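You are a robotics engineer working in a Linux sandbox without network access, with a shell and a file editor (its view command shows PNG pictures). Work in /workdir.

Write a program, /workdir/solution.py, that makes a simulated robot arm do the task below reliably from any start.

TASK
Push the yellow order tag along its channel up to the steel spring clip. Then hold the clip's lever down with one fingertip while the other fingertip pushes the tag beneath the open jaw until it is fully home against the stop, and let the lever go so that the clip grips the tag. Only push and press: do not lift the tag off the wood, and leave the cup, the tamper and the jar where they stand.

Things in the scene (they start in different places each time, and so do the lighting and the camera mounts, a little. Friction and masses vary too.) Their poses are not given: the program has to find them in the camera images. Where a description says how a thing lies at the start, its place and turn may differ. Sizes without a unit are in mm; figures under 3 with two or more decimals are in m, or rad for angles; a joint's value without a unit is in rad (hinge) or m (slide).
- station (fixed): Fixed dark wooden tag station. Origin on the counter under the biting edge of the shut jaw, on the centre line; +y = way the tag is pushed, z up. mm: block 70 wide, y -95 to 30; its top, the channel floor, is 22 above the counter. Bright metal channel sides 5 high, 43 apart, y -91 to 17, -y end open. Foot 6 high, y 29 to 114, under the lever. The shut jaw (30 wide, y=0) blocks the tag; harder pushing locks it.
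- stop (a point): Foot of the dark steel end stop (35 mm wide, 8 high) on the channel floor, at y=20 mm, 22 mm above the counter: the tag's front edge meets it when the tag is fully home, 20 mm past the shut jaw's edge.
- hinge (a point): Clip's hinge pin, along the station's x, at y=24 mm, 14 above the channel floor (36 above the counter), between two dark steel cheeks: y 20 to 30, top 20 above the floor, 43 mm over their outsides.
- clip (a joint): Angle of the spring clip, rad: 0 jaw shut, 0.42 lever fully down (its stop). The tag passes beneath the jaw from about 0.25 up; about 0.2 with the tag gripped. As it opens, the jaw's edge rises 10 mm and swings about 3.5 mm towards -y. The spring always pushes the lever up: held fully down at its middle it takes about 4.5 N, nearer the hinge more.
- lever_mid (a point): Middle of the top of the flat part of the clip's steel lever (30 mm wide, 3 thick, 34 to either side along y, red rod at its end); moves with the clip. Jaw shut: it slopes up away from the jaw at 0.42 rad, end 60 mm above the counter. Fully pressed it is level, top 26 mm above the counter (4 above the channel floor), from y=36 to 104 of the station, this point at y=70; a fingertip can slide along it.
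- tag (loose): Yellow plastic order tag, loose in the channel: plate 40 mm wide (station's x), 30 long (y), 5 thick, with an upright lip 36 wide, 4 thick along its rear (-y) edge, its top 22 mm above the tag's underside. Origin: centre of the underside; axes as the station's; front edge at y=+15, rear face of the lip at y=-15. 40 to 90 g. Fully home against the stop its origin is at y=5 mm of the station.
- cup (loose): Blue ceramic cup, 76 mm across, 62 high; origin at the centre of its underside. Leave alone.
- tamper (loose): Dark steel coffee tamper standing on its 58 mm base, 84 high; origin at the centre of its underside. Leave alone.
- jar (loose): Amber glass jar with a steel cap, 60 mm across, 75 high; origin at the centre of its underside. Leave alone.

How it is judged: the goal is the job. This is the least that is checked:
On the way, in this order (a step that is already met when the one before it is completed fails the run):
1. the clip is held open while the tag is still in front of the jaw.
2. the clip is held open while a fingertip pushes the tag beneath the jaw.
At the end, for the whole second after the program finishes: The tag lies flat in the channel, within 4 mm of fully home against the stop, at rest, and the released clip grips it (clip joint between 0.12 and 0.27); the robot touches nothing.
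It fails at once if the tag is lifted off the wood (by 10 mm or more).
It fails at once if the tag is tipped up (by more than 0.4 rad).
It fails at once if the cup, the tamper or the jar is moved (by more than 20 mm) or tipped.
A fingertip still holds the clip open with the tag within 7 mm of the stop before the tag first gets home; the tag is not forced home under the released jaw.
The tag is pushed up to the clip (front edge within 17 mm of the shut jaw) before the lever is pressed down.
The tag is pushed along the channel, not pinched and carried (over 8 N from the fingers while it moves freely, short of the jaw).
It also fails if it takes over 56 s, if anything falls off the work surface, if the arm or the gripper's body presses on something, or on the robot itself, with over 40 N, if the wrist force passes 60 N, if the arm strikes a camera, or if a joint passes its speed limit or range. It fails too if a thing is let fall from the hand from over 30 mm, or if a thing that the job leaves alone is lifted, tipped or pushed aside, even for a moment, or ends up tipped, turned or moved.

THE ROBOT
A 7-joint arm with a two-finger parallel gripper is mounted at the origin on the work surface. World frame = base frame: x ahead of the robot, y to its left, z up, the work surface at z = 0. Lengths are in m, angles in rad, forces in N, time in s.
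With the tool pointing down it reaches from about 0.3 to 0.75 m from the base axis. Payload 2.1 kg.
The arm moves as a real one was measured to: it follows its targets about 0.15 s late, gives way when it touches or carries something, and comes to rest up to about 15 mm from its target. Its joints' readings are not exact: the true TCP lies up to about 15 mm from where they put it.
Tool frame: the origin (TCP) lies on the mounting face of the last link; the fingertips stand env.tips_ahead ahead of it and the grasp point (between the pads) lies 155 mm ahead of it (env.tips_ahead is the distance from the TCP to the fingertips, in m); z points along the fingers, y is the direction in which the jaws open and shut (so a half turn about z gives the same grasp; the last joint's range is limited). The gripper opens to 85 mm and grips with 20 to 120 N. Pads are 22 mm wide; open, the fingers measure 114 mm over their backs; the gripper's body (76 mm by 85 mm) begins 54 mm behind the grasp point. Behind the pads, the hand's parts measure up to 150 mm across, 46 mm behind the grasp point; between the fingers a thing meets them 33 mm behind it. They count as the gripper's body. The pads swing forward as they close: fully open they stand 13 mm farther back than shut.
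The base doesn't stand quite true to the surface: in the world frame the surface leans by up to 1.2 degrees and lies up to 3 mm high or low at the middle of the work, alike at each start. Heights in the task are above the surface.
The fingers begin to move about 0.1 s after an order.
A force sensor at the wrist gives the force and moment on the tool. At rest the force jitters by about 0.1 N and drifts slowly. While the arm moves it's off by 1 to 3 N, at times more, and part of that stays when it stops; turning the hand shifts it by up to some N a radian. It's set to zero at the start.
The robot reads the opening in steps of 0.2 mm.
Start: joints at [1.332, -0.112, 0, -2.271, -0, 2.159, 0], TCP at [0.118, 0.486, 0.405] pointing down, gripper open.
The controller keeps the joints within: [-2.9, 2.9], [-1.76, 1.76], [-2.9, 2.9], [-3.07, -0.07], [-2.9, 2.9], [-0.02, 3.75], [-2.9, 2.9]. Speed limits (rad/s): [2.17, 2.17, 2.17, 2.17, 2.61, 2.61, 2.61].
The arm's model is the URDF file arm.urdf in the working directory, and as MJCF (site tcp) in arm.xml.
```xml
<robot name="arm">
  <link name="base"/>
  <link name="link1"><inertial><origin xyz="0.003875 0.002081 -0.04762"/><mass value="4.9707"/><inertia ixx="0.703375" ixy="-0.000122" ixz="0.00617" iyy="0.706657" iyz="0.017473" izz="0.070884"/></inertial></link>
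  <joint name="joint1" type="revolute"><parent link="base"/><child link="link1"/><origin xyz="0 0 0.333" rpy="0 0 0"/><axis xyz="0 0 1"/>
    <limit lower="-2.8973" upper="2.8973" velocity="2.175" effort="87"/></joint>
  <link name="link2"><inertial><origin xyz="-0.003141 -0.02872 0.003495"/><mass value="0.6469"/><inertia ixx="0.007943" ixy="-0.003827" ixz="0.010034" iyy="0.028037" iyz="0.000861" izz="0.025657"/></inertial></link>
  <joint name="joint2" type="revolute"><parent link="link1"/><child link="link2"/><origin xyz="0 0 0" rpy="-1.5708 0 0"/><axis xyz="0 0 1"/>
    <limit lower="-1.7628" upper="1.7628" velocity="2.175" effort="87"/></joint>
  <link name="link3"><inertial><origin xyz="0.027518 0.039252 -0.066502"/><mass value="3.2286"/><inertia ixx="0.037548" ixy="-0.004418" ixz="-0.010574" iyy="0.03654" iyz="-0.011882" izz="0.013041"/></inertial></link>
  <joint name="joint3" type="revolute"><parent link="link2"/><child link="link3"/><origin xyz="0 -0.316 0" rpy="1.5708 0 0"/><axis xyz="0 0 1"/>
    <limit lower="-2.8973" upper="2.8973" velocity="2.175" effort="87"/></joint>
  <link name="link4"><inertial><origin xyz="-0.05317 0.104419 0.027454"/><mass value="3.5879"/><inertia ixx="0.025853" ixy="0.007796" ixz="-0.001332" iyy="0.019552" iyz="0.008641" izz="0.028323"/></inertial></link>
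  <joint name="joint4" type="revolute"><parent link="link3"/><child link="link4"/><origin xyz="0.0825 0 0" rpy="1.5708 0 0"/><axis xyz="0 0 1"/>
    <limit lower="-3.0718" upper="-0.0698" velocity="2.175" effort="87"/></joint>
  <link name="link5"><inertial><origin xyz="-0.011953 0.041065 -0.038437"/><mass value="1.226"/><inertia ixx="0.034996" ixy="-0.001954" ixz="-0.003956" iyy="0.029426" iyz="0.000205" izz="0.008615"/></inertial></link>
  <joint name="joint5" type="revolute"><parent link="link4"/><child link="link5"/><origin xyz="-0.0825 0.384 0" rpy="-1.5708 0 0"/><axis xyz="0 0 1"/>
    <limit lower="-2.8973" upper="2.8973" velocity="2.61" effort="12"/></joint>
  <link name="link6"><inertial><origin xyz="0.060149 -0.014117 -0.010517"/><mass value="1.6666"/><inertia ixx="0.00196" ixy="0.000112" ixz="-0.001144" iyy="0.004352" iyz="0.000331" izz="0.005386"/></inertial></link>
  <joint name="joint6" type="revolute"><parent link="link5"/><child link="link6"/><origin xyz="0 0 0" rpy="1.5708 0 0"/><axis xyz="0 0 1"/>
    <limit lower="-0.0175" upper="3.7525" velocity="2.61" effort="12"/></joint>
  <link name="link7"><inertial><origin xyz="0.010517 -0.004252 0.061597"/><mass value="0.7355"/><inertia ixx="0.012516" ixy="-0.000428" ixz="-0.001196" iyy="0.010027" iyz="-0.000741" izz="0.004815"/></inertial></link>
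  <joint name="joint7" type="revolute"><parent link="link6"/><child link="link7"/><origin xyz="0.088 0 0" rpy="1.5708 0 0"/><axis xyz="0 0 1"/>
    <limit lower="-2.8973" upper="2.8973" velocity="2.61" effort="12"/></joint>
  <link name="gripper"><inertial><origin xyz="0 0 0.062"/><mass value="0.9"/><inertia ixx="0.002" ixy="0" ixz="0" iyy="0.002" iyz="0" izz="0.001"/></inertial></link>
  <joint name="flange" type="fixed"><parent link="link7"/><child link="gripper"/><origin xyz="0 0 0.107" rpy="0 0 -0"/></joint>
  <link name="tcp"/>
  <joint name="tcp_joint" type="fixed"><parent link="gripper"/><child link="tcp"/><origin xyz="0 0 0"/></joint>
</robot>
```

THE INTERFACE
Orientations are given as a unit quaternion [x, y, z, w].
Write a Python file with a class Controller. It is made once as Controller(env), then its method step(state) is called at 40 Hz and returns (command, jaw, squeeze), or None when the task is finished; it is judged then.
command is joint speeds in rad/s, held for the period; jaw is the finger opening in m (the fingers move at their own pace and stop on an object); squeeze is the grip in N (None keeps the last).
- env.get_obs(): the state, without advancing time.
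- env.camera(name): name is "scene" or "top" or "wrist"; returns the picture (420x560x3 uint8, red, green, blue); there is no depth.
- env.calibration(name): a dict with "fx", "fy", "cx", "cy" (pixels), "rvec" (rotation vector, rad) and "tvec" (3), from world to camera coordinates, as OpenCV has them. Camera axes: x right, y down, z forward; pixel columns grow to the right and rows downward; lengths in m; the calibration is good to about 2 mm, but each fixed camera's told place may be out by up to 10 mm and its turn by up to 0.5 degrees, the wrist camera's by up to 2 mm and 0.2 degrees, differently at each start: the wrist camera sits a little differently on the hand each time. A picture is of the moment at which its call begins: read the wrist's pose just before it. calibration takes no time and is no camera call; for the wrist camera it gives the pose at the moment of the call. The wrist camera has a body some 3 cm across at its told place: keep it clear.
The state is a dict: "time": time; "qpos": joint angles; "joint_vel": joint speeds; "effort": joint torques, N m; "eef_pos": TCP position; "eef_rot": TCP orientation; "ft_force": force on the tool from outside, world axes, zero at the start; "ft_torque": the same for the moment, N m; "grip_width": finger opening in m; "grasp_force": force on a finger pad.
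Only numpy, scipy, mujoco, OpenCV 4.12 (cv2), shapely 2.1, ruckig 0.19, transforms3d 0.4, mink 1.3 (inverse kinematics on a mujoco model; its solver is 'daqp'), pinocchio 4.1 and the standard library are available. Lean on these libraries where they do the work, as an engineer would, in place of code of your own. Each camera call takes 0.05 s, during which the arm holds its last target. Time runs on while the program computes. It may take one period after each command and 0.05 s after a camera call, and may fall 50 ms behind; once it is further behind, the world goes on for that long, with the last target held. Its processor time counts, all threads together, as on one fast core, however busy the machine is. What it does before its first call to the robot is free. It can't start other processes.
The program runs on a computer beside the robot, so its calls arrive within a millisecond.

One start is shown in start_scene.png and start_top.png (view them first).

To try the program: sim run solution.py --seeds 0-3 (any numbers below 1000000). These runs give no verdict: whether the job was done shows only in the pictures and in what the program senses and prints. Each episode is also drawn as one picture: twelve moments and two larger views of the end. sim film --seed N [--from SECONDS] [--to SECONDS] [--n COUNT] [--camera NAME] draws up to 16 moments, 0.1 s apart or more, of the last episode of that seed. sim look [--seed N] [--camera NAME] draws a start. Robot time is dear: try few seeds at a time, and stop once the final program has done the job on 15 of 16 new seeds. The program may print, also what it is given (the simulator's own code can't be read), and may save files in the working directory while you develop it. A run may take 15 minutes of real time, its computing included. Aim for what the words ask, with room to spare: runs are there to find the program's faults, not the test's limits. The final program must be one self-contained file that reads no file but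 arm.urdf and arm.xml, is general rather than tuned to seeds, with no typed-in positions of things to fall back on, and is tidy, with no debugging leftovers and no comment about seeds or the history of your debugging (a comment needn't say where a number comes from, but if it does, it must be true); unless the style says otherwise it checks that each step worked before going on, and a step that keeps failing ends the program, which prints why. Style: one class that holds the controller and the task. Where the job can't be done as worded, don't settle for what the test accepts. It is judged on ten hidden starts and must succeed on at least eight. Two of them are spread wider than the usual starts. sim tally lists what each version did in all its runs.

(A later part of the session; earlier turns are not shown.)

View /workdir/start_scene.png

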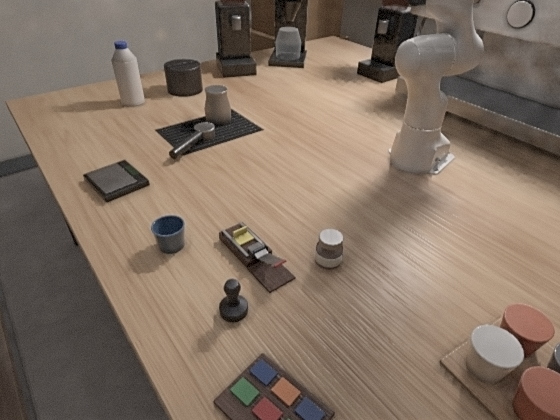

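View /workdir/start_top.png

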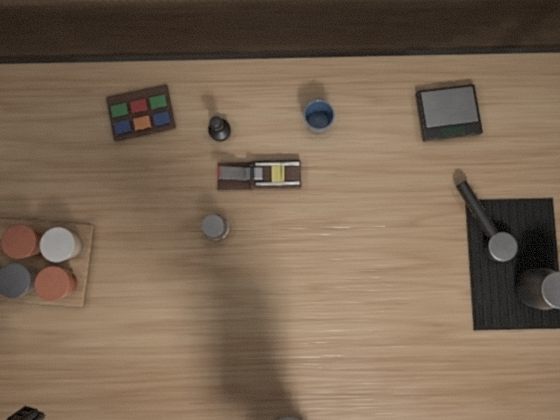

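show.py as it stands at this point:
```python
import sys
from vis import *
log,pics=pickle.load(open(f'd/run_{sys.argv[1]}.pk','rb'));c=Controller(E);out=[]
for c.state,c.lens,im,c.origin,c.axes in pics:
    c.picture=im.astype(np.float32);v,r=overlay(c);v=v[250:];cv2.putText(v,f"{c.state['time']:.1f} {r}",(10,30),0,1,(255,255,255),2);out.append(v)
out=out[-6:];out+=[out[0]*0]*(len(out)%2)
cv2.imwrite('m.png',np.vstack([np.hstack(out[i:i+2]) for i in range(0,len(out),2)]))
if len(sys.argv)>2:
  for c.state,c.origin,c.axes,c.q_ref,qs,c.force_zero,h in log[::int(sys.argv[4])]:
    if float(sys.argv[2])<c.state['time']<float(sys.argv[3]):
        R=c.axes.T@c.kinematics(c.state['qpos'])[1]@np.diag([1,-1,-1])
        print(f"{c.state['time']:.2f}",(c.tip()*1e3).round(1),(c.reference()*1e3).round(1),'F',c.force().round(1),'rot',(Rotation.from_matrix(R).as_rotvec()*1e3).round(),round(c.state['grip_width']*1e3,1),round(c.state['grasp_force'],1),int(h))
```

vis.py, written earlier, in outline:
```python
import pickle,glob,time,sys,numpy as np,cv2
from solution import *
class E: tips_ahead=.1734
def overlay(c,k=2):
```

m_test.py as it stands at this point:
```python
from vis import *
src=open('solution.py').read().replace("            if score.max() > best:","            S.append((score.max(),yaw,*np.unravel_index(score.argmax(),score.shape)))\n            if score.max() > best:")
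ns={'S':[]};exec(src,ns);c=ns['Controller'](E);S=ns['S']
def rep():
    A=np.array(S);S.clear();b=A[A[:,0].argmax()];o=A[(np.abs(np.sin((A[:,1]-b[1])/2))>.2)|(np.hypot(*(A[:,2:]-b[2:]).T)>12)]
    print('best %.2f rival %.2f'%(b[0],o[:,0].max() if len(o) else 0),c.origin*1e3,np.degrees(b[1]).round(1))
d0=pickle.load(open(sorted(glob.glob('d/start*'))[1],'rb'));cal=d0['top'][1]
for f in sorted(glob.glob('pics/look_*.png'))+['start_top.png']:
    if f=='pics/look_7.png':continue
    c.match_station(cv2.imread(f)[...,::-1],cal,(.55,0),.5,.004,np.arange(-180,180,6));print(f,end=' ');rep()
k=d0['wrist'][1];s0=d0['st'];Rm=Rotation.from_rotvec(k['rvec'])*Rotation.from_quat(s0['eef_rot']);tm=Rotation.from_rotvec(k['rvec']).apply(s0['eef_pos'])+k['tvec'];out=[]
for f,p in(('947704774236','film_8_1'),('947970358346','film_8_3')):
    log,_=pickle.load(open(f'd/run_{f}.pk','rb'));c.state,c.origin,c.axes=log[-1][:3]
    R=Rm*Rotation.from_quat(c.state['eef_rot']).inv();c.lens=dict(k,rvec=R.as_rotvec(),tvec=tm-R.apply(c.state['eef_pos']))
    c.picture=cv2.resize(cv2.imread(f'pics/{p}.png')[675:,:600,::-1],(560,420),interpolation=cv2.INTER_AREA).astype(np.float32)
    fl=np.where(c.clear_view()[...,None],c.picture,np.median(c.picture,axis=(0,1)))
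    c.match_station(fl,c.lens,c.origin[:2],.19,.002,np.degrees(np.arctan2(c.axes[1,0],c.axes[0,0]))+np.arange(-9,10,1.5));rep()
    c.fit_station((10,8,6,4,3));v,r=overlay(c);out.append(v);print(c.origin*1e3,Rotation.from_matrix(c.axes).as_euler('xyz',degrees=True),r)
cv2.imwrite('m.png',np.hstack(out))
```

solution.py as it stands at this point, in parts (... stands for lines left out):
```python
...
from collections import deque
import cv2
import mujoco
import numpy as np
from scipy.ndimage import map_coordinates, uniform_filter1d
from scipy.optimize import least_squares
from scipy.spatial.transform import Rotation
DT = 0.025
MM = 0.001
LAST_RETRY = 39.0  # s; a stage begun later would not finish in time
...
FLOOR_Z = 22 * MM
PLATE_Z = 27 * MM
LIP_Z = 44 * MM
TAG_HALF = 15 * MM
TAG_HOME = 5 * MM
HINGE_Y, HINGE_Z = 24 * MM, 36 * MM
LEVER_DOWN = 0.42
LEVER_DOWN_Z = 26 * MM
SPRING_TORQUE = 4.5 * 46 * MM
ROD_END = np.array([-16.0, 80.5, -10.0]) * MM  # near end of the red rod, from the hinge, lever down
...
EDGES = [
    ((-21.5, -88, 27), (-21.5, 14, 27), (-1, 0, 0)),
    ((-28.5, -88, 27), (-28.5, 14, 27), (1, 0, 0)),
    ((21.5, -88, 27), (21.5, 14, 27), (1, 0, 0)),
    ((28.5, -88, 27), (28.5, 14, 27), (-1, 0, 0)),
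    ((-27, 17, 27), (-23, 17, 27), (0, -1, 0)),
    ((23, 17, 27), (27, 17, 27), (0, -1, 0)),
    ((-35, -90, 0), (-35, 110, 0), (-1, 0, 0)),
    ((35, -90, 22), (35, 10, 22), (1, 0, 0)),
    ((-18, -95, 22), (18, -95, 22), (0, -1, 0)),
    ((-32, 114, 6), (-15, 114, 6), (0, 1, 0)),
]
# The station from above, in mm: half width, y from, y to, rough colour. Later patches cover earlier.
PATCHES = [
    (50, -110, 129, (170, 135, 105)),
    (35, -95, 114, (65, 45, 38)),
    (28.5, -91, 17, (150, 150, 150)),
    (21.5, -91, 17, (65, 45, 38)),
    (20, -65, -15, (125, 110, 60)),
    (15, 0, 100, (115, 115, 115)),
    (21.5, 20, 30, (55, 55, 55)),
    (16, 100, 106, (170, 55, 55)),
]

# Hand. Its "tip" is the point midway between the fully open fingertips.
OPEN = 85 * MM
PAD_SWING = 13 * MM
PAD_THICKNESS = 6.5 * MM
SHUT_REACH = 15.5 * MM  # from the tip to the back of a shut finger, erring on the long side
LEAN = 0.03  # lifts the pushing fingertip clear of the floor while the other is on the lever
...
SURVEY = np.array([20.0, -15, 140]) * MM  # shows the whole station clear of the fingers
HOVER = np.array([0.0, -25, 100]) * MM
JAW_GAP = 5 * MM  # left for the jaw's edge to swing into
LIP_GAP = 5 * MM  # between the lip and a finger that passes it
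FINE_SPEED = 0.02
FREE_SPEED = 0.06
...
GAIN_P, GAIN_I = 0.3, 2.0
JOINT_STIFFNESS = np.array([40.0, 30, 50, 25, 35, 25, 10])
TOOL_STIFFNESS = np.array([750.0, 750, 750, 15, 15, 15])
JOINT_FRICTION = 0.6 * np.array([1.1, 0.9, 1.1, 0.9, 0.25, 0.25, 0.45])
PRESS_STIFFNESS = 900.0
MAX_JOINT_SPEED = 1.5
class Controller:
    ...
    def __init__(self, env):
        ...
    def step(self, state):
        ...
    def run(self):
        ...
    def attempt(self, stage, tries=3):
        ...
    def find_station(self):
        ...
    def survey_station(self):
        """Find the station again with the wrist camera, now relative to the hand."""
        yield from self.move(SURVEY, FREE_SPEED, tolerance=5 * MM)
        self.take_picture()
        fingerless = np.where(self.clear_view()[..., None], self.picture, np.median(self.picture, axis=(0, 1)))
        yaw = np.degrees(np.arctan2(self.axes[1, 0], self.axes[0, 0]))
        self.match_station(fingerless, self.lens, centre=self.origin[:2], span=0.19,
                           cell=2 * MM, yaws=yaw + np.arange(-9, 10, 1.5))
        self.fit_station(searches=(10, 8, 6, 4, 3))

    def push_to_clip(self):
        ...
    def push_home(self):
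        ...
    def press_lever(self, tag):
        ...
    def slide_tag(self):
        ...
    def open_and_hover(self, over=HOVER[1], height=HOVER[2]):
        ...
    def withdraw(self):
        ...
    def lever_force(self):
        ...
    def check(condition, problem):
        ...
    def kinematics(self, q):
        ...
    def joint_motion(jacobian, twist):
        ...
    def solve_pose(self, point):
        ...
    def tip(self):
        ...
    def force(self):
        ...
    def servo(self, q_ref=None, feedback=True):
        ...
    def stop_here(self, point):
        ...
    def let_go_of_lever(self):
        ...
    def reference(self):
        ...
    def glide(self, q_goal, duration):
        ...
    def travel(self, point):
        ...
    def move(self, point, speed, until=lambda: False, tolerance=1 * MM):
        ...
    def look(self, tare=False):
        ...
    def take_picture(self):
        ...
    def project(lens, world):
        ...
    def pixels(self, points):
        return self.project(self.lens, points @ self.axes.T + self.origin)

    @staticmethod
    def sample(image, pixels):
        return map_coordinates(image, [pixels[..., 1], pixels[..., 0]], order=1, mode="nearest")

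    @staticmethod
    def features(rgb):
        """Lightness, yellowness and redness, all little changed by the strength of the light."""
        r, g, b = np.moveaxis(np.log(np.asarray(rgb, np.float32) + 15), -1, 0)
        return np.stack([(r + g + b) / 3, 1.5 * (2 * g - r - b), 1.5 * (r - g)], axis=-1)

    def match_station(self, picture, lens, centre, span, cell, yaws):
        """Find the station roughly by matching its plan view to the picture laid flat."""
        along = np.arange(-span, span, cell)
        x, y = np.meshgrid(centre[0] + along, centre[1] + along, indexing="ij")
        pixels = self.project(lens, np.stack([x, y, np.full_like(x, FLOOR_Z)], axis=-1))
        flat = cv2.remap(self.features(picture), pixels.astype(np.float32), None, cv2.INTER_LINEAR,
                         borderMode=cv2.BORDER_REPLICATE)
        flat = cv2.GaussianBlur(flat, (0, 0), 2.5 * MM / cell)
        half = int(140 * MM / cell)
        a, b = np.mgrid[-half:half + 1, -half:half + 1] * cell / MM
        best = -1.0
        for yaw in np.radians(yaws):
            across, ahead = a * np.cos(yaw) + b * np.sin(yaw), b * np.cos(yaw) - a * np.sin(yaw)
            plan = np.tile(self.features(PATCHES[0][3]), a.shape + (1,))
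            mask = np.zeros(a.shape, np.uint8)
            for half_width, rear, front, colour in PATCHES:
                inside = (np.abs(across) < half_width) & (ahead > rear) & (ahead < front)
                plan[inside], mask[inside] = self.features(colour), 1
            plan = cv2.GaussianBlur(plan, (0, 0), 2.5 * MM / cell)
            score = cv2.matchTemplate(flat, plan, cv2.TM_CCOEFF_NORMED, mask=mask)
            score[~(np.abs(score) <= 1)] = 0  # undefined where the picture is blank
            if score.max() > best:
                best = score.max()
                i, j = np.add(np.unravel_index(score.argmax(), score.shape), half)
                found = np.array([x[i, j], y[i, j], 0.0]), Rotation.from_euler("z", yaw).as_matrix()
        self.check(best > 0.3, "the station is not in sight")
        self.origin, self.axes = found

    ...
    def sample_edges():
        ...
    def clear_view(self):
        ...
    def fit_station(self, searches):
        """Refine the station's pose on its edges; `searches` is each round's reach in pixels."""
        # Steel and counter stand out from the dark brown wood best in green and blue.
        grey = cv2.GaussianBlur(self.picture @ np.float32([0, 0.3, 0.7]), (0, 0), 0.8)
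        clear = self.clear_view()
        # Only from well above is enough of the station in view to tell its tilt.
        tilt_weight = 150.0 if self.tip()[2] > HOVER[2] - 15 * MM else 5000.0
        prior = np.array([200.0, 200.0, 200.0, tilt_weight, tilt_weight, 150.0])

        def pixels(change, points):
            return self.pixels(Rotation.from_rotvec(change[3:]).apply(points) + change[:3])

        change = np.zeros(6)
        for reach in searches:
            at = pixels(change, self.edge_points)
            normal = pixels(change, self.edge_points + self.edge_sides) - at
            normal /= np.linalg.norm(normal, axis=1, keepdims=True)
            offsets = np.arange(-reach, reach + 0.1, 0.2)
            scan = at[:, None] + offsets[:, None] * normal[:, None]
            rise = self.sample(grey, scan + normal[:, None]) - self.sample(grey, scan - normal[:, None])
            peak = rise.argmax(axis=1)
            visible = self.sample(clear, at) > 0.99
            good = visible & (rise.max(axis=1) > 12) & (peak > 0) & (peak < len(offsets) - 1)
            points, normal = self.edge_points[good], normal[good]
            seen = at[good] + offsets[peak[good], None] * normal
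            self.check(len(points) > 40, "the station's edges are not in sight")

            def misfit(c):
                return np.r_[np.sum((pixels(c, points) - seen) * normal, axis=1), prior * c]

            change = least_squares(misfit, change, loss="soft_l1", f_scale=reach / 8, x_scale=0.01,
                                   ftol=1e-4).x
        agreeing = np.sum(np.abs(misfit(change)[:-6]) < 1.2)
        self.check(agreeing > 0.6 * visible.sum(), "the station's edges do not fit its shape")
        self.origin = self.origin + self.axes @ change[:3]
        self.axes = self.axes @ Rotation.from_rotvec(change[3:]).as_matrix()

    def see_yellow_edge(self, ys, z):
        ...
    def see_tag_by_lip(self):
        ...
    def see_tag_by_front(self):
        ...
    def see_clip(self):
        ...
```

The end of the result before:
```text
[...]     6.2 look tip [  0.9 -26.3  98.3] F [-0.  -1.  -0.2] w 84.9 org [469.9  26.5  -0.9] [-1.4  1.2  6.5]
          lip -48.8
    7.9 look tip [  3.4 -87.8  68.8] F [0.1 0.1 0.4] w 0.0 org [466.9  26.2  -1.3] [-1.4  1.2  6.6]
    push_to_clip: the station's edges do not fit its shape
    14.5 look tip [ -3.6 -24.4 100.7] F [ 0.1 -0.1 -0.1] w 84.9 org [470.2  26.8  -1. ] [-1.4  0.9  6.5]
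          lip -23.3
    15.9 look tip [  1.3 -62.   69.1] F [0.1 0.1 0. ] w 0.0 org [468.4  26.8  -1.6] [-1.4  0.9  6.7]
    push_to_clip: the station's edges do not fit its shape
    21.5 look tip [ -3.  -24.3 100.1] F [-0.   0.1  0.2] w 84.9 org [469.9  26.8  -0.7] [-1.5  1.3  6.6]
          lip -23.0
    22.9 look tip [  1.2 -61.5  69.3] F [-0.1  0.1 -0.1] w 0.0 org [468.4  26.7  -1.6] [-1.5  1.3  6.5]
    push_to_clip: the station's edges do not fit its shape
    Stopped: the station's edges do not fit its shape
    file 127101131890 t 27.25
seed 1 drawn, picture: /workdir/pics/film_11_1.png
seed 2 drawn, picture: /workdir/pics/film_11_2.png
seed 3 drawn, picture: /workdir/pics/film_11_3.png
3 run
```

```bash
cd /workdir; python show.py 127096546877; cp m.png m2.png; python show.py 127101131890
```

View /workdir/m2.png

View /workdir/m.png

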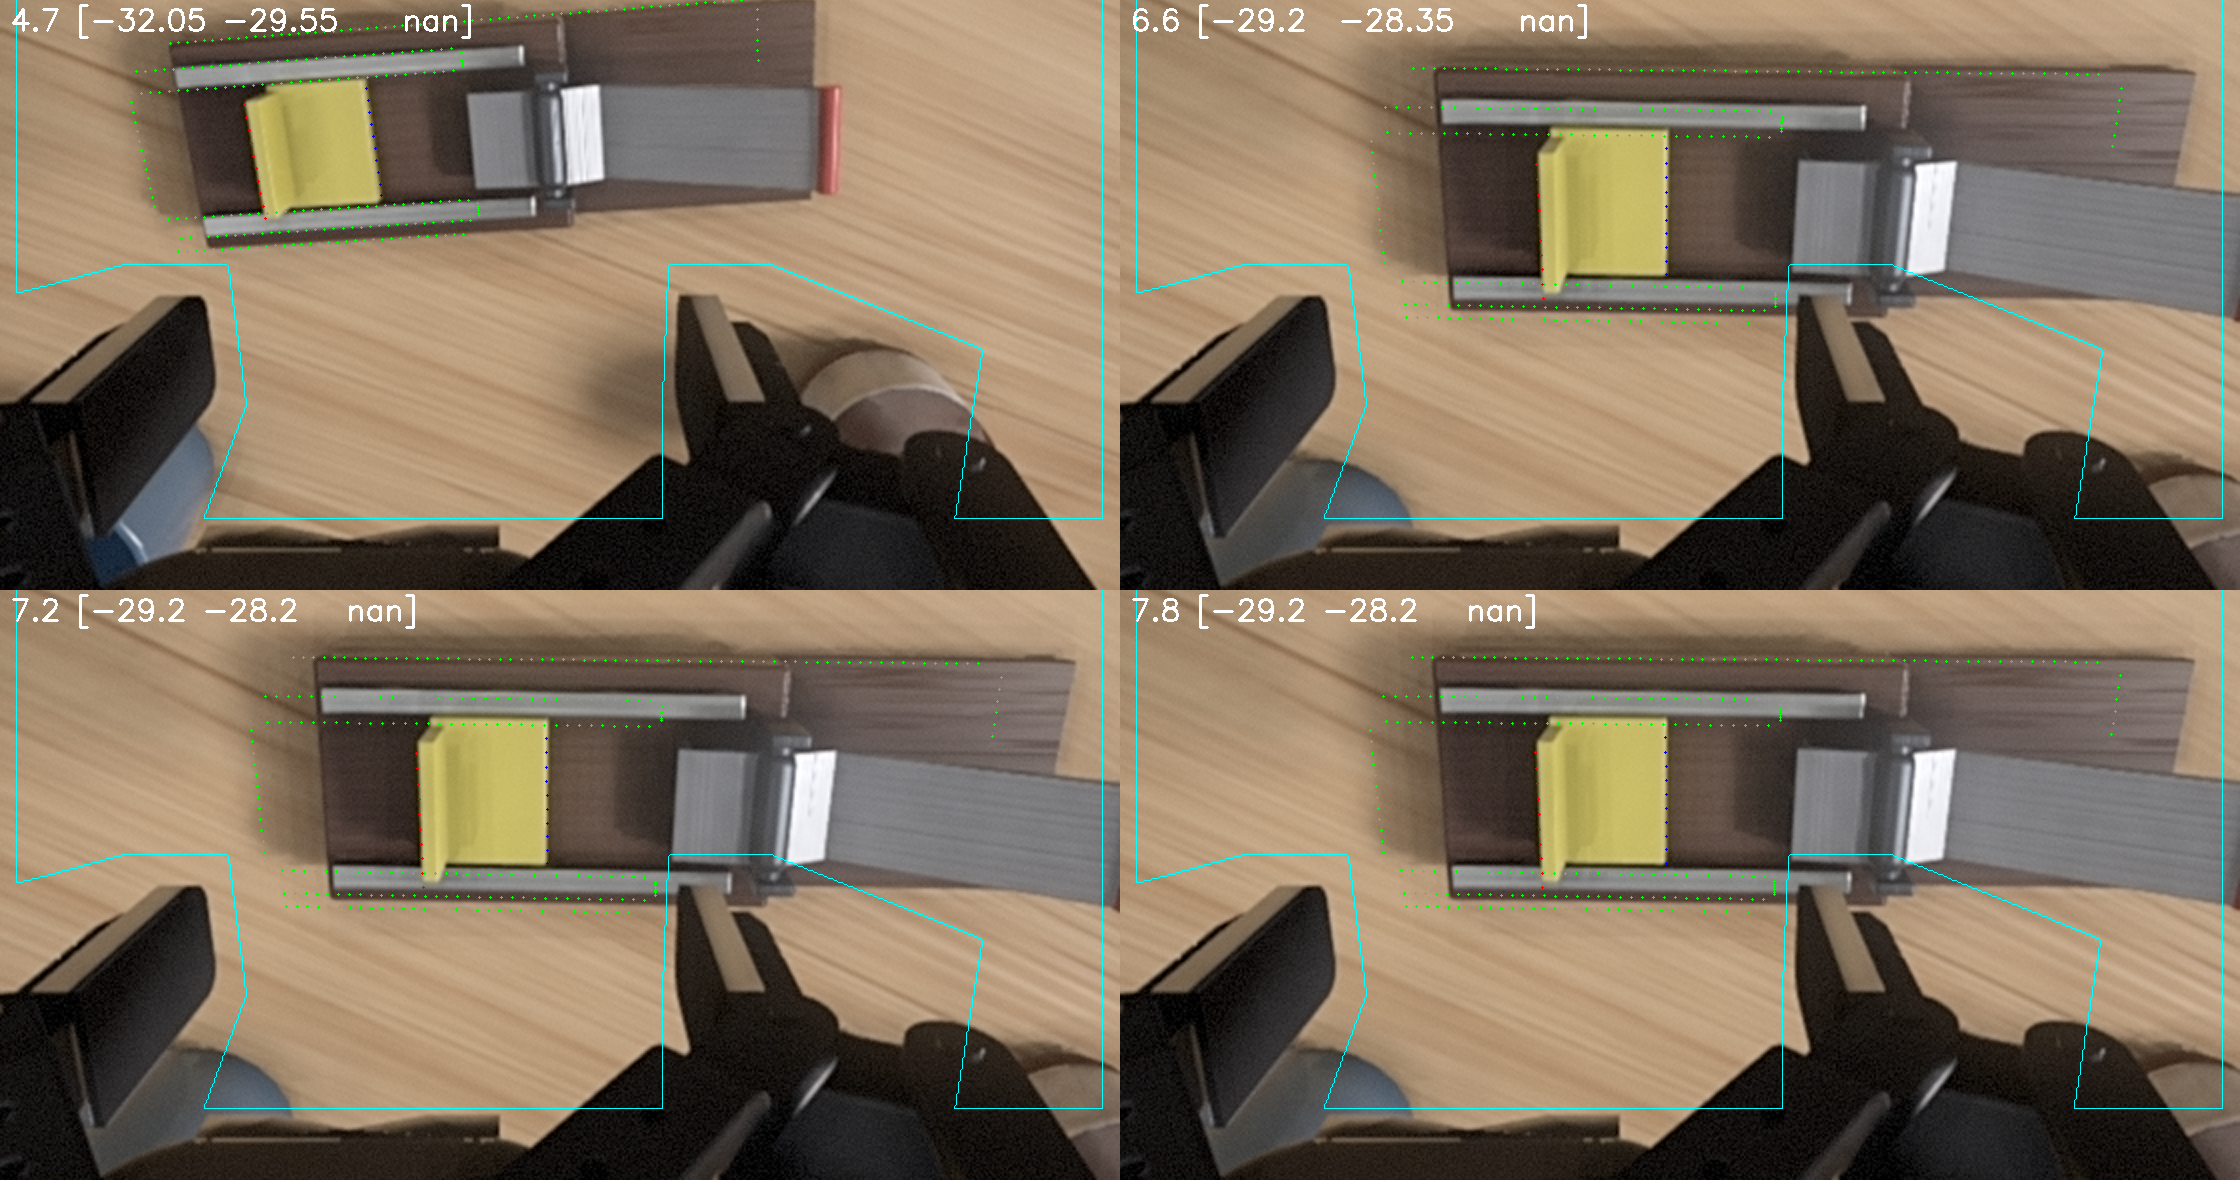

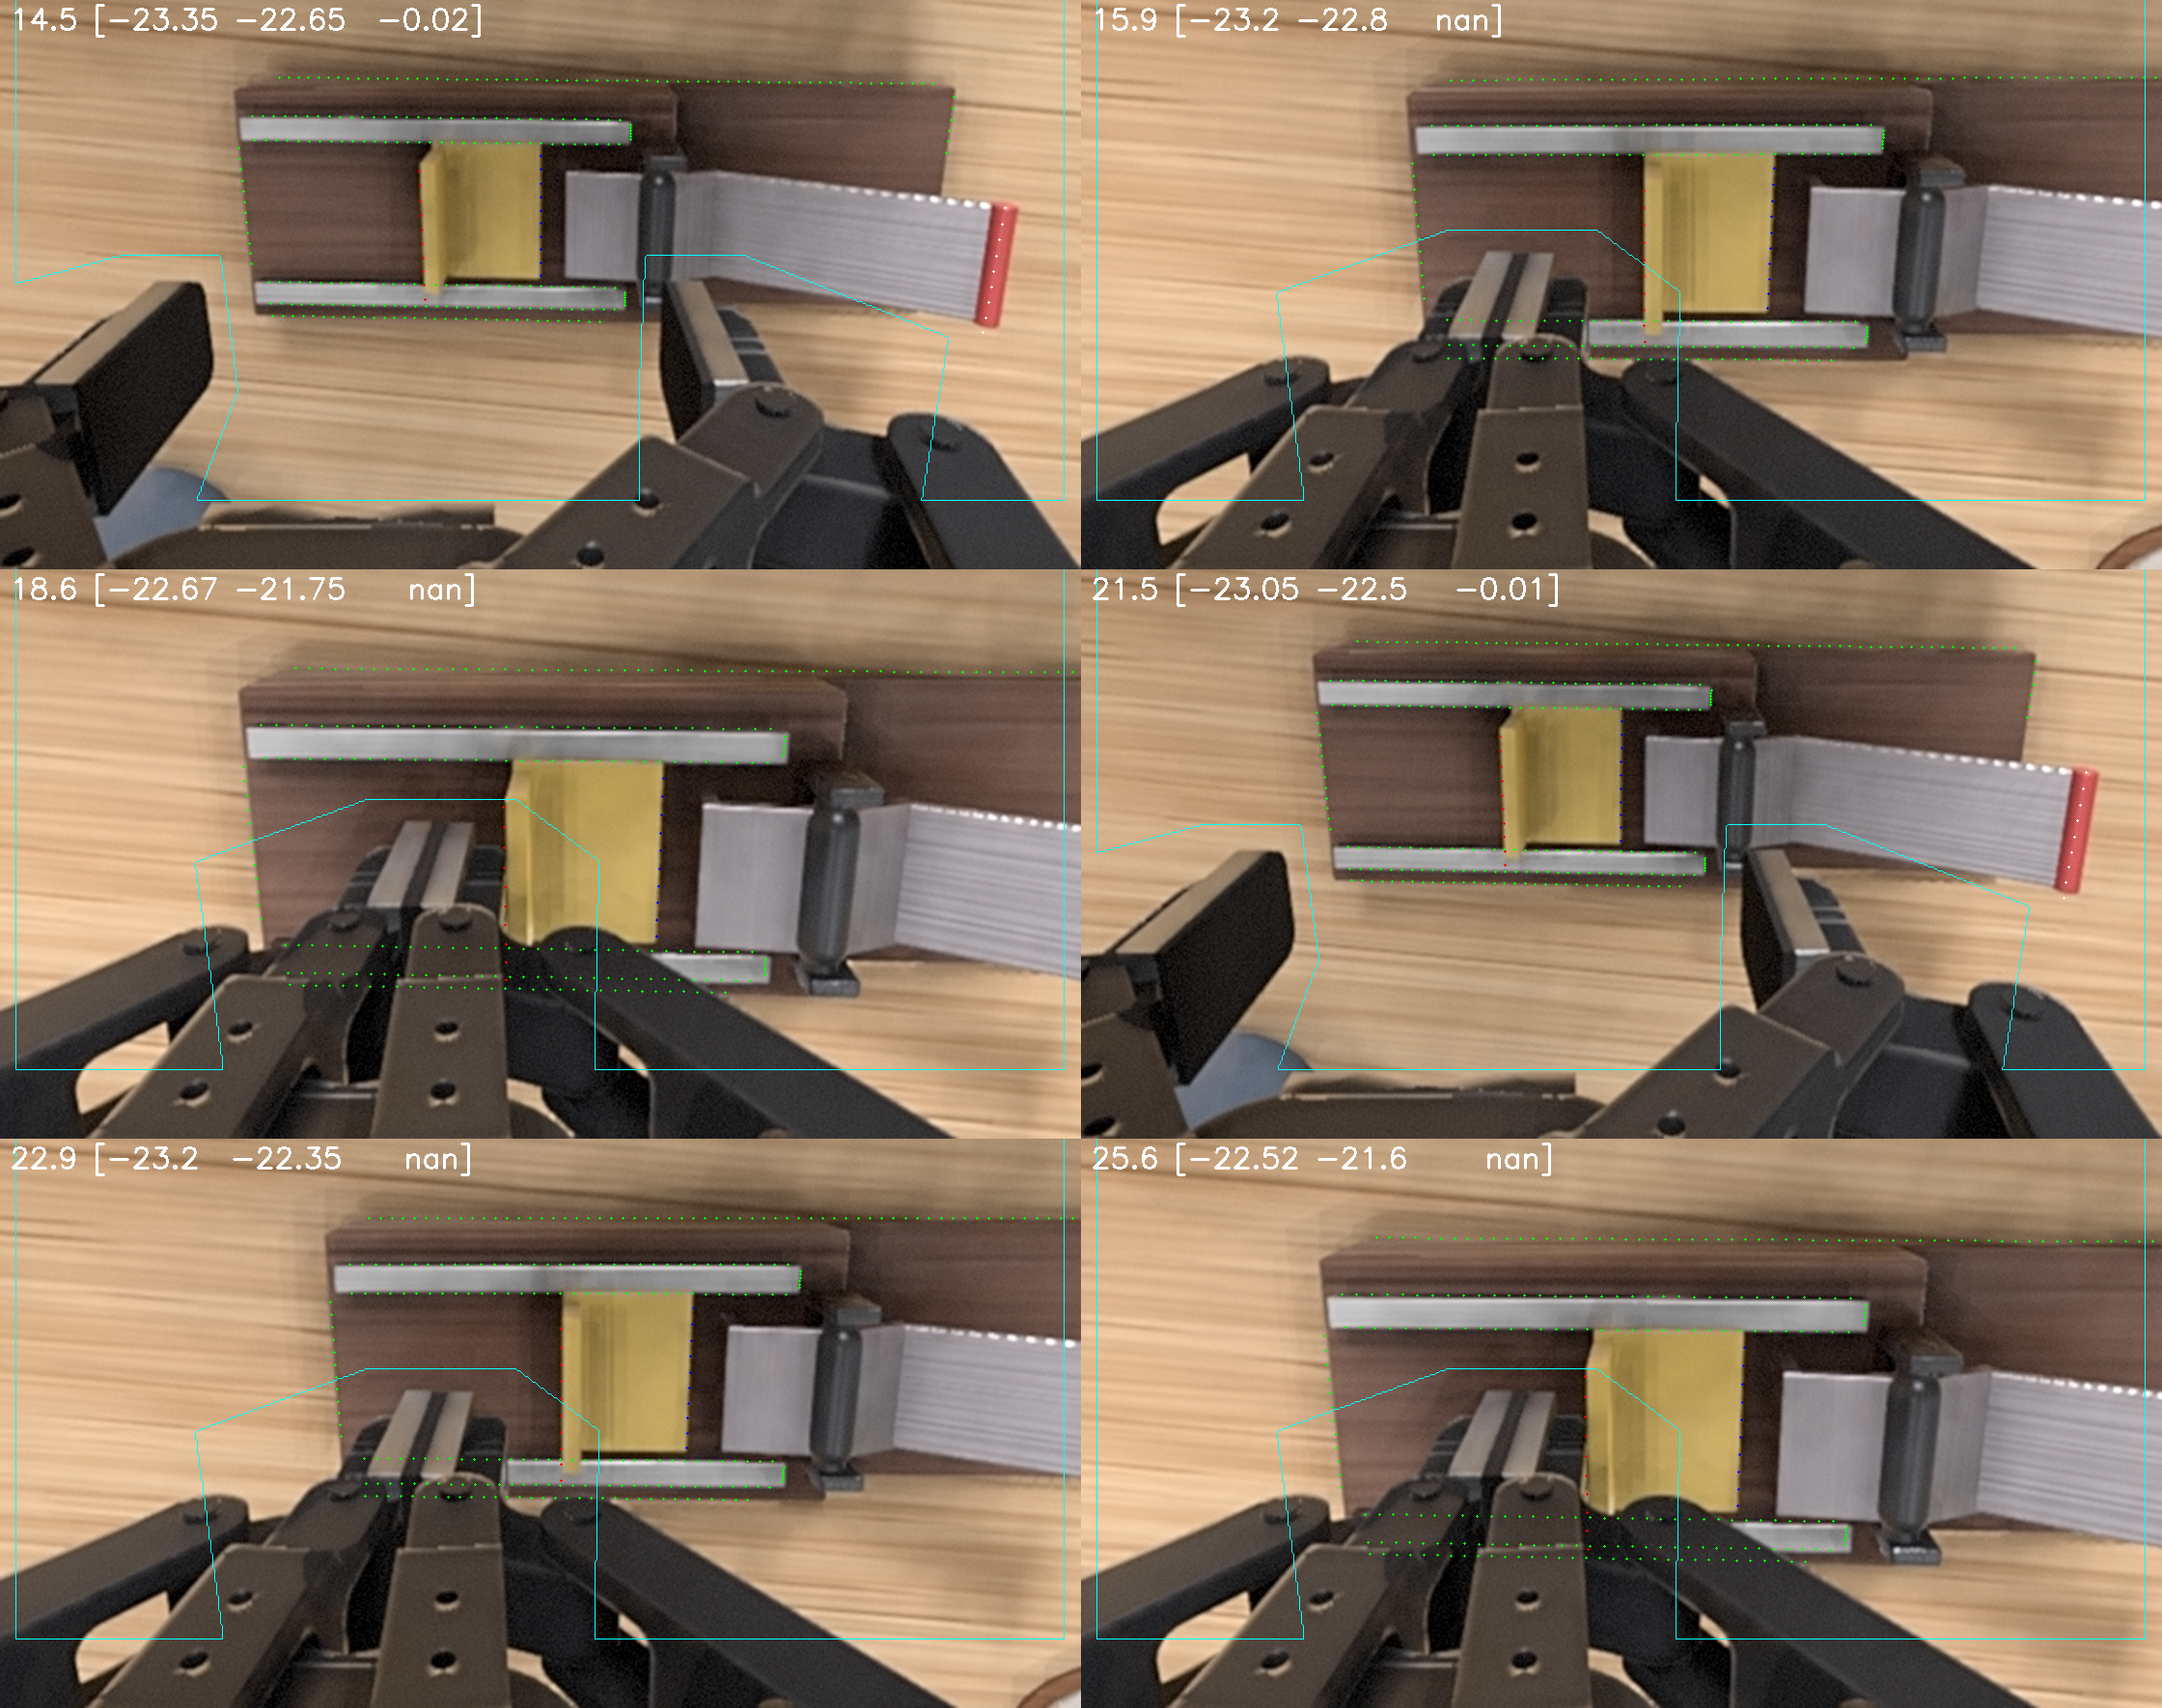

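```bash
cd /workdir; cat > bundle.py <<'E'
from vis import *
import solution as so
c=Controller(E);I=np.concatenate([[i]*max(6,int(np.linalg.norm(np.subtract(a,b))/3)) for i,(a,b,_) in enumerate(EDGES)]);D=[]
for f in('873608918878','947966345663','127101131890'):
  for c.state,c.lens,im,c.origin,c.axes in pickle.load(open(f'd/run_{f}.pk','rb'))[1][:7]:
    c.picture=im.astype(np.float32);grey=cv2.GaussianBlur(c.picture@np.float32([0,.3,.7]),(0,0),.8)
    at=c.pixels(c.edge_points);n=c.pixels(c.edge_points+c.edge_sides)-at;sc=np.linalg.norm(n,axis=1);n/=sc[:,None]
    o=np.arange(-5,5.1,.1);s=at[:,None]+o[:,None]*n[:,None];r=c.sample(grey,s+n[:,None])-c.sample(grey,s-n[:,None]);pk=r.argmax(1)
    vis=c.sample(c.clear_view(),at)>.99;g=vis&(r.max(1)>12)&(pk>0)&(pk<len(o)-1)
    print(f[:3],'%4.0f'%(c.tip()[2]*1e3),' '.join('%5.1f(%3.0f%%)'%(np.median(o[pk][g&(I==i)]),100*(g&(I==i)).sum()/(vis&(I==i)).sum()) if (g&(I==i)).any() else '     -     ' for i in range(len(EDGES))))
im=pickle.load(open('d/run_127101131890.pk','rb'))[1][6][2]
cv2.imwrite('m.png',cv2.resize(im[150:260,110:500,::-1],None,fx=5,fy=5,interpolation=cv2.INTER_CUBIC))
E
python bundle.py
```

View /workdir/m.png

```text
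873  129   0.2(100%)   0.2(100%)  -0.3( 97%)  -0.0(100%)  -0.2(100%)  -0.0(100%)  -0.7( 80%)  -0.0(100%)   0.3(100%)   0.3(100%)
873  100   0.4(100%)   0.1(100%)  -0.1( 97%)   0.1(100%)  -0.2(100%)   0.2(100%)  -0.8( 68%)  -0.2(100%)   0.3(100%)   0.5(100%)
873   72   0.8(100%)   0.7(100%)   0.9(100%)   0.0(100%)  -0.0(100%)   0.0(100%)  -1.2( 89%)  -0.3(100%)   4.0(100%)      -     
873   41   0.6(100%)   0.8(100%)   0.1( 82%)   0.8( 55%)  -0.1(100%)  -0.3(100%)  -0.3( 88%)  -2.0( 30%)   0.4(100%)      -     
873   64   0.3(100%)   0.2(100%)  -0.2( 87%)   0.1(100%)  -0.1(100%)  -0.1(100%)  -0.2( 80%)  -0.3(100%)   0.5(100%)   0.9(100%)
873   50   0.4(100%)   0.4(100%)  -0.1( 86%)   0.1(100%)  -0.1(100%)   0.3(100%)  -0.1( 89%)  -0.2(100%)   0.6(100%)   0.7(100%)
873   29   0.8(100%)   0.3(100%)   0.3( 58%)  -0.1( 95%)  -0.1(100%)   0.4(100%)  -0.1( 83%)  -0.3( 95%)      -       -0.1(100%)
947  130  -0.0(100%)   0.1(100%)  -0.3( 97%)  -0.2(100%)  -0.2(100%)  -0.0(100%)  -0.4( 53%)  -0.3(100%)   0.4(100%)   0.5(100%)
947   99   0.2(100%)   0.0(100%)  -0.2( 97%)  -0.3(100%)  -0.2(100%)   0.1(100%)  -0.3( 53%)  -0.3(100%)   0.5(100%)   0.9(100%)
947   70   0.7(100%)   0.1(100%)   0.4(100%)  -0.0(100%)  -0.1(100%)  -1.3(100%)  -0.6( 65%)  -0.6(100%)   2.0(100%)      -     
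947   43   1.0(100%)   0.2(100%)   0.3( 73%)   0.2( 64%)  -0.0(100%)  -0.8(100%)  -0.4( 97%)  -1.2( 30%)   0.6(100%)      -     
947   65   0.5(100%)   0.1(100%)   0.1( 91%)  -0.3(100%)   0.2(100%)  -0.1(100%)  -0.3( 92%)  -0.5(100%)   0.2(100%)   1.9(100%)
947   50   0.8(100%)   0.0(100%)   0.3( 91%)  -0.3(100%)   0.1(100%)   0.1(100%)  -0.3( 97%)  -0.7(100%)   0.1(100%)   2.4(100%)
947   31   1.1(100%)   0.1(100%)   0.8( 55%)  -0.2( 90%)   0.2(100%)   0.3(100%)  -0.3( 97%)  -0.8( 95%)      -        2.4(100%)
127  141  -0.1(100%)   0.4(100%)  -0.3(100%)   0.3(100%)  -0.1(100%)  -0.5(100%)  -0.6( 30%)   0.1(100%)   0.7(100%)   0.4(100%)
127   98   0.5(100%)   0.4(100%)  -0.2(100%)   0.1(100%)   0.2(100%)  -0.3(100%)  -0.0( 32%)   0.2(100%)   0.1(100%)  -0.1(100%)
127   69   0.7(100%)   0.6(100%)  -0.1(100%)   0.2(100%)   0.2(100%)  -1.4(100%)   2.9( 24%)   0.1(100%)   0.4(100%)      -     
127   44  -3.3( 88%)   4.5( 85%)   3.9( 73%)  -3.6( 55%)  -3.1( 83%)  -3.9( 83%)   0.3( 52%)      -       -2.5(100%)      -     
127  101   0.3( 97%)   0.5(100%)  -0.2( 97%)   0.1(100%)   0.2(100%)  -0.7(100%)  -0.0( 39%)   0.2(100%)   0.1(100%)  -0.1(100%)
127   69   0.6(100%)   0.5(100%)  -0.2(100%)   0.2(100%)  -0.0(100%)  -0.7(100%)   0.3( 20%)  -0.0( 92%)   0.6(100%)      -     
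127   44   0.1( 97%)   1.4(100%)   1.3( 73%)  -1.4( 55%)  -2.1(100%)  -2.8(100%)  -1.0( 34%)  -0.7( 20%)  -1.4(100%)      -
```

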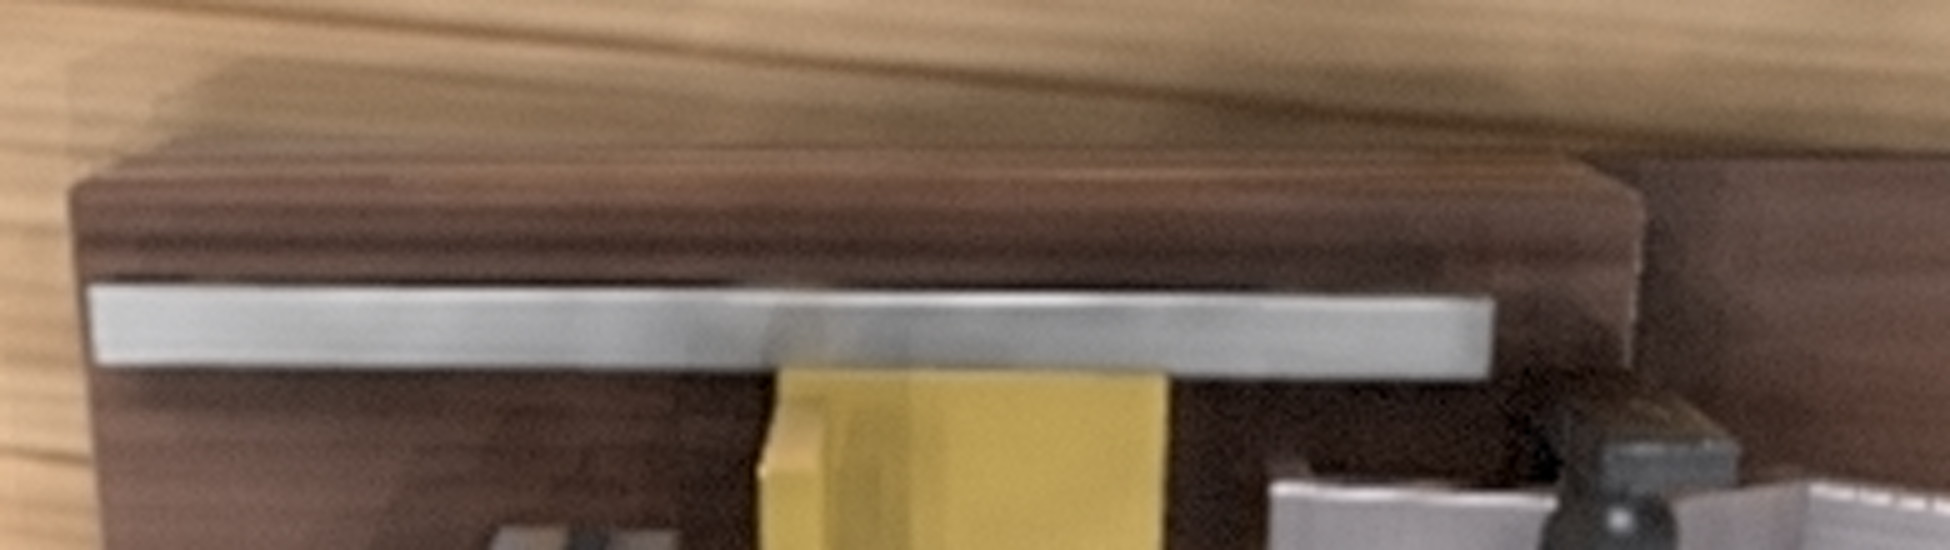

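```bash
cd /workdir; python - <<'E'
s=open('solution.py').read()
def rep(a,b):
    global s
    assert s.count(a)==1,a
    s=s.replace(a,b)
rep("""        agreeing = np.sum(np.abs(misfit(change)[:-6]) < 1.2)
        self.check(agreeing > 0.6 * visible.sum(), "the station's edges do not fit its shape")
""","""        agreeing = good.copy()
        agreeing[good] = np.abs(misfit(change)[:-6]) < 1.5
        crosswise = self.edge_sides[:, 1] != 0
        on_rails = ~crosswise & (self.edge_points[:, 2] > FLOOR_Z)
        self.check(agreeing[on_rails].sum() > 0.5 * visible[on_rails].sum() and agreeing[crosswise].sum() >= 5,
                   "the station's edges do not fit its shape")
""")
rep("    (20, -65, -15, (125, 110, 60)),\n","    (20, -85, -5, (100, 80, 50)),\n")
rep("searches=(10, 8, 6, 4, 3)","searches=(14, 10, 6, 4, 3)")
rep("""    def features(rgb):""","""    def features(rgb):""")
rep("1.5 * (2 * g - r - b), 1.5 * (r - g)]","0.5 * (2 * g - r - b), 1.5 * (r - g)]")
open('solution.py','w').write(s)
E
cat > s_test.py <<'E'
from vis import *
c=Controller(E)
for f in sorted(glob.glob('d/run_*')):
    log,pics=pickle.load(open(f,'rb'))
    if not pics: continue
    c.state,c.lens,im,o,a=pics[0];c.picture=im.astype(np.float32)
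    c.origin,c.axes=[l for l in log if l[0]['time']<3][-1][1:3]
    fl=np.where(c.clear_view()[...,None],c.picture,np.median(c.picture,axis=(0,1)))
    c.match_station(fl,c.lens,c.origin[:2],.19,.002,np.degrees(np.arctan2(c.axes[1,0],c.axes[0,0]))+np.arange(-9,10,1.5));o0=c.origin
    c.fit_station((14,10,6,4,3));print(f,'template err',c.axes.T@(o0-c.origin)*1e3,c.origin*1e3,Rotation.from_matrix(c.axes).as_euler('xyz',degrees=True))
    if '-v' in sys.argv:
      for c.state,c.lens,im,o,a in pics[1:]:
        c.picture=im.astype(np.float32)
        try:c.fit_station((8,5,3))
        except RuntimeError as e:print(e)
        print('   ',c.origin*1e3,Rotation.from_matrix(c.axes).as_euler('xyz',degrees=True),c.tip()*1e3,overlay(c)[1])
E
python s_test.py -v; python m_test.py
```

```text
d/run_127095503186.pk template err [ 0.21 -0.38  2.08] [ 599.99 -103.6    -2.09] [ -0.18  -1.59 -21.54]
    [ 598.97 -101.42   -0.7 ] [ -1.08  -0.1  -21.75] [  0.49 -27.96  98.13] [-39.7  -38.85  -0.02]
    [ 597.08 -100.11   -1.14] [ -1.08  -0.1  -21.59] [  0.44 -79.11  69.08] [-39.55 -39.      nan]
    [ 598.25 -100.06   -1.  ] [ -1.08  -0.1  -21.66] [ -0.41 -50.83  43.58] [-22.6  -21.45    nan]
    [ 600.13 -101.52   -0.81] [ -1.08  -0.1  -21.75] [-2.06  3.3  64.73] [-22.3  -21.3   -0.03]
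    [ 599.89 -101.37   -0.9 ] [ -1.08  -0.1  -21.67] [ 0.17 -0.38 50.25] [-22.45 -21.3   -0.04]
    [ 599.97 -100.38   -0.79] [ -1.08  -0.1  -21.55] [ 0.19  3.94 31.97] [-22.9  -18.9    0.38]
    [ 600.89 -101.06   -0.67] [ -1.08  -0.1  -21.64] [-0.01 33.55 31.78] [  4.1 -23.4   0.4]
    [ 600.84 -102.16   -0.6 ] [ -1.08  -0.1  -21.71] [-1.06 28.21 71.2 ] [  4.4  -19.8    0.17]
d/run_127096546877.pk template err [ 0.62 -4.56  2.58] [507.31  -8.3   -2.63] [-0.73  0.41 27.97]
    [504.18  -9.12  -1.79] [-1.69  2.27 27.42] [  0.27 -49.09  95.69] [-49.3 -48.6   nan]
    [504.04  -9.27  -1.53] [-1.82  2.47 27.44] [  0.3  -49.18  95.45] [-49.3 -48.6   nan]
    [503.91  -9.27  -1.47] [-1.85  2.62 27.49] [  0.22 -49.16  95.35] [-49.3 -48.6   nan]
d/run_127101131890.pk template err [ 1.16 -1.28  1.61] [470.67  25.1   -1.61] [-1.42  1.35  6.44]
    [469.9   26.53  -0.9 ] [-1.4   1.2   6.55] [  0.95 -26.36  98.24] [-48.85 -48.15  -0.01]
    [466.93  26.2   -1.24] [-1.4   1.2   6.61] [  3.43 -87.77  68.72] [-48.7 -48.3   nan]
    [468.56  27.67  -1.38] [-1.4   1.19  6.55] [ -1.7  -51.66  44.06] [-23.72 -22.95    nan]
    [470.18  26.75  -0.99] [-1.37  0.93  6.54] [ -3.68 -24.41 100.7 ] [-23.35 -22.65  -0.02]
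    [468.38  26.81  -1.6 ] [-1.37  0.93  6.73] [  1.23 -61.97  69.06] [-23.2 -22.8   nan]
    [468.7   27.63  -1.28] [-1.37  0.93  6.57] [  0.09 -51.41  43.25] [-23.35 -22.65    nan]
    [469.93  26.82  -0.75] [-1.49  1.3   6.56] [ -3.08 -24.32 100.13] [-23.2  -22.5   -0.01]
    [468.35  26.66  -1.62] [-1.49  1.3   6.51] [  1.22 -61.54  69.3 ] [-23.2  -22.35    nan]
    [468.49  27.52  -1.36] [-1.49  1.3   6.53] [  0.16 -51.38  43.26] [-23.35 -22.5     nan]
d/run_873608918878.pk template err [0.82 0.47 0.22] [607.06 -36.06  -0.21] [ -1.02  -0.33 -26.03]
    [606.55 -35.5   -0.22] [ -1.17  -0.2  -26.07] [  1.49 -15.3   99.67] [-33.7  -32.7   -0.01]
    [604.65 -33.75  -1.25] [ -1.17  -0.2  -25.89] [  1.19 -72.94  70.26] [-33.7  -32.85    nan]
    [605.23 -33.36  -0.37] [ -1.17  -0.2  -25.81] [  0.19 -49.84  41.63] [-20.8  -19.95    nan]
    [607.33 -34.73  -0.1 ] [ -1.17  -0.2  -25.99] [-3.21  4.34 64.36] [-20.95 -19.35  -0.01]
    [606.91 -34.72  -0.06] [ -1.17  -0.2  -25.9 ] [ 0.58  1.96 50.02] [-20.65 -19.2   -0.02]
    [606.68 -34.02  -0.13] [ -1.17  -0.2  -25.87] [-0.8  -0.02 29.38] [-20.95 -18.     0.41]
    [607.51 -34.16   0.35] [ -1.17  -0.2  -25.98] [ 1.34 32.83 29.82] [  4.4  -23.1    0.41]
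    [608.03 -35.8   -0.18] [ -1.17  -0.21 -25.98] [-2.06 29.85 72.46] [  4.4  -19.72   0.17]
d/run_947966345663.pk template err [ 0.79 -1.4   0.71] [ 599.78 -102.42   -0.74] [ -1.02   0.04 -21.88]
    [ 599.39 -101.88   -0.93] [ -1.19  -0.02 -21.81] [  1.11 -15.5   99.28] [-40.   -38.85  -0.03]
    [ 597.29 -100.23   -1.7 ] [ -1.2   -0.02 -21.77] [  2.67 -79.24  69.53] [-39.7 -39.    nan]
    [ 598.14 -100.13   -0.84] [ -1.2   -0.02 -21.72] [  0.23 -50.41  42.94] [-22.15 -21.3     nan]
    [ 600.09 -101.48   -0.77] [ -1.19  -0.02 -21.76] [-2.1   3.05 64.91] [-22.15 -21.15  -0.03]
    [ 599.87 -101.28   -0.82] [ -1.19  -0.02 -21.71] [ 0.21 -0.39 50.17] [-22.3  -21.15  -0.04]
    [ 599.46 -100.86   -0.9 ] [ -1.19  -0.02 -21.62] [ 0.91 -1.45 30.98] [-22.45 -17.85   0.4 ]
    [ 600.77 -100.88   -0.27] [ -1.19  -0.02 -21.63] [-0.58 33.14 31.1 ] [  4.25 -23.25   0.41]
    [ 600.9  -102.03   -0.68] [ -1.19  -0.03 -21.83] [-1.89 27.53 71.55] [  4.1  -19.95   0.17]
pics/look_1.png best 0.69 rival 0.47 [606. -28.   0.] -30.0
pics/look_10.png best 0.64 rival 0.53 [486. -20.   0.] 12.0
pics/look_11.png best 0.70 rival 0.47 [702.  32.   0.] 18.0
pics/look_12.png best 0.69 rival 0.46 [570. -40.   0.] -24.0
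pics/look_13.png best 0.57 rival 0.40 [482. -12.   0.] -30.0
pics/look_14.png best 0.59 rival 0.41 [622. -28.   0.] -18.0
pics/look_15.png best 0.61 rival 0.45 [606. 104.   0.] -12.0
pics/look_2.png best 0.69 rival 0.45 [502. -12.   0.] 24.0
pics/look_3.png best 0.73 rival 0.41 [594. -96.   0.] -24.0
pics/look_4.png best 0.63 rival 0.42 [490.   0.   0.] 0.0
pics/look_5.png best 0.67 rival 0.42 [590. -32.   0.] -24.0
pics/look_6.png best 0.75 rival 0.48 [490.  92.   0.] -12.0
pics/look_8.png best 0.69 rival 0.45 [554.  20.   0.] -6.0
pics/look_9.png best 0.71 rival 0.53 [458. -64.   0.] -18.0
start_top.png best 0.63 rival 0.49 [658.  48.   0.] 0.0
best 0.53 rival 0.00 [510. -12.   0.] 28.5
[508.35  -9.88  -3.41] [-1.69  2.04 27.66] [-49.9  -48.15  -0.02]
best 0.46 rival 0.00 [472.  22.   0.] 7.5
[472.08  23.73  -2.84] [-1.48  0.28  6.46] [-48.85 -48.3   -0.03]
```

```bash
cd /workdir; for s in $(seq 14 29); do sim look --seed $s --camera top >/dev/null; done
cat > tune.py <<'E'
from vis import *
from multiprocessing import Pool
cv2.setNumThreads(1)
base=open('solution.py').read().replace("            if score.max() > best:","            S.append((score.max(),yaw,*np.unravel_index(score.argmax(),score.shape)))\n            if score.max() > best:")
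cal=pickle.load(open(sorted(glob.glob('d/start*'))[1],'rb'))['top'][1]
def go(v):
    w,patch=v
    ns={'S':[]};exec(base.replace('0.5 * (2 * g',f'{w} * (2 * g').replace('(20, -85, -5, (100, 80, 50))',patch),ns);c=ns['Controller'](E);S=ns['S'];M=[];flip=0;ys=[]
    for f in sorted(glob.glob('pics/look_*.png')):
        if f=='pics/look_7.png':continue
        c.match_station(cv2.imread(f)[...,::-1],cal,(.55,0),.5,.004,np.arange(-180,180,6))
        A=np.array(S);S.clear();b=A[A[:,0].argmax()];o=A[(np.abs(np.sin((A[:,1]-b[1])/2))>.2)|(np.hypot(*(A[:,2:]-b[2:]).T)>12)];r=o[o[:,0].argmax()]
        M.append(b[0]-r[0]);flip+=np.hypot(*(r[2:]-b[2:]))<15;ys.append(np.degrees(b[1]))
    er=[]
    for f in sorted(glob.glob('d/run_*')):
        log,pics=pickle.load(open(f,'rb'))
        if not pics: continue
        c.state,c.lens,im,o,a=pics[0];c.picture=im.astype(np.float32);c.origin,c.axes=[l for l in log if l[0]['time']<3][-1][1:3]
        fl=np.where(c.clear_view()[...,None],c.picture,np.median(c.picture,axis=(0,1)))
        c.match_station(fl,c.lens,c.origin[:2],.19,.002,np.degrees(np.arctan2(c.axes[1,0],c.axes[0,0]))+np.arange(-9,10,1.5))
        if '127096546877' in f:o=np.array([.5073,-.0083,0])
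        er.append((a.T@(c.origin-o))[1]*1e3)
    return v,np.sort(M)[:4],'on-station rivals',flip,min(ys),max(ys),np.array(er)
with Pool(4) as p:
    for r in p.map(go,[(w,q) for w in(.5,1,1.5) for q in('(20, -85, -5, (100, 80, 50))','(20, -75, -10, (110, 95, 55))','(20, -65, -15, (125, 110, 60))')]):print(*r)
E
python tune.py
```

```text
(0.5, '(20, -85, -5, (100, 80, 50))') [0.05 0.11 0.11 0.16] on-station rivals 2 -29.999999999999996 24.000000000000004 [-0.37 -4.54 -1.27  0.47 -1.38]
(0.5, '(20, -75, -10, (110, 95, 55))') [0.08 0.13 0.14 0.18] on-station rivals 1 -29.999999999999996 24.000000000000004 [-0.37 -4.54 -1.27 -1.33 -1.38]
(0.5, '(20, -65, -15, (125, 110, 60))') [0.11 0.16 0.18 0.2 ] on-station rivals 0 -29.999999999999996 24.000000000000004 [-0.37 -6.3  -3.26  0.47 -1.38]
(1, '(20, -85, -5, (100, 80, 50))') [0.06 0.11 0.12 0.16] on-station rivals 2 -29.999999999999996 24.000000000000004 [-0.37 -1.83 -1.27  0.47 -1.38]
(1, '(20, -75, -10, (110, 95, 55))') [0.1  0.14 0.16 0.19] on-station rivals 0 -29.999999999999996 24.000000000000004 [-0.37 -4.54 -1.27  0.47 -1.38]
(1, '(20, -65, -15, (125, 110, 60))') [0.14 0.18 0.2  0.22] on-station rivals 1 -29.999999999999996 24.000000000000004 [-0.37 -6.3  -3.26  0.47 -1.38]
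(1.5, '(20, -85, -5, (100, 80, 50))') [0.08 0.11 0.13 0.16] on-station rivals 2 -29.999999999999996 24.000000000000004 [ 1.49 -1.83 -1.27  0.47 -1.38]
(1.5, '(20, -75, -10, (110, 95, 55))') [0.13 0.16 0.19 0.2 ] on-station rivals 0 -29.999999999999996 24.000000000000004 [ 1.49 -4.54 -1.27  0.47 -1.38]
(1.5, '(20, -65, -15, (125, 110, 60))') [0.18 0.21 0.22 0.23] on-station rivals 1 -29.999999999999996 24.000000000000004 [-0.37 -9.01 -5.24  0.47 -1.38]
```

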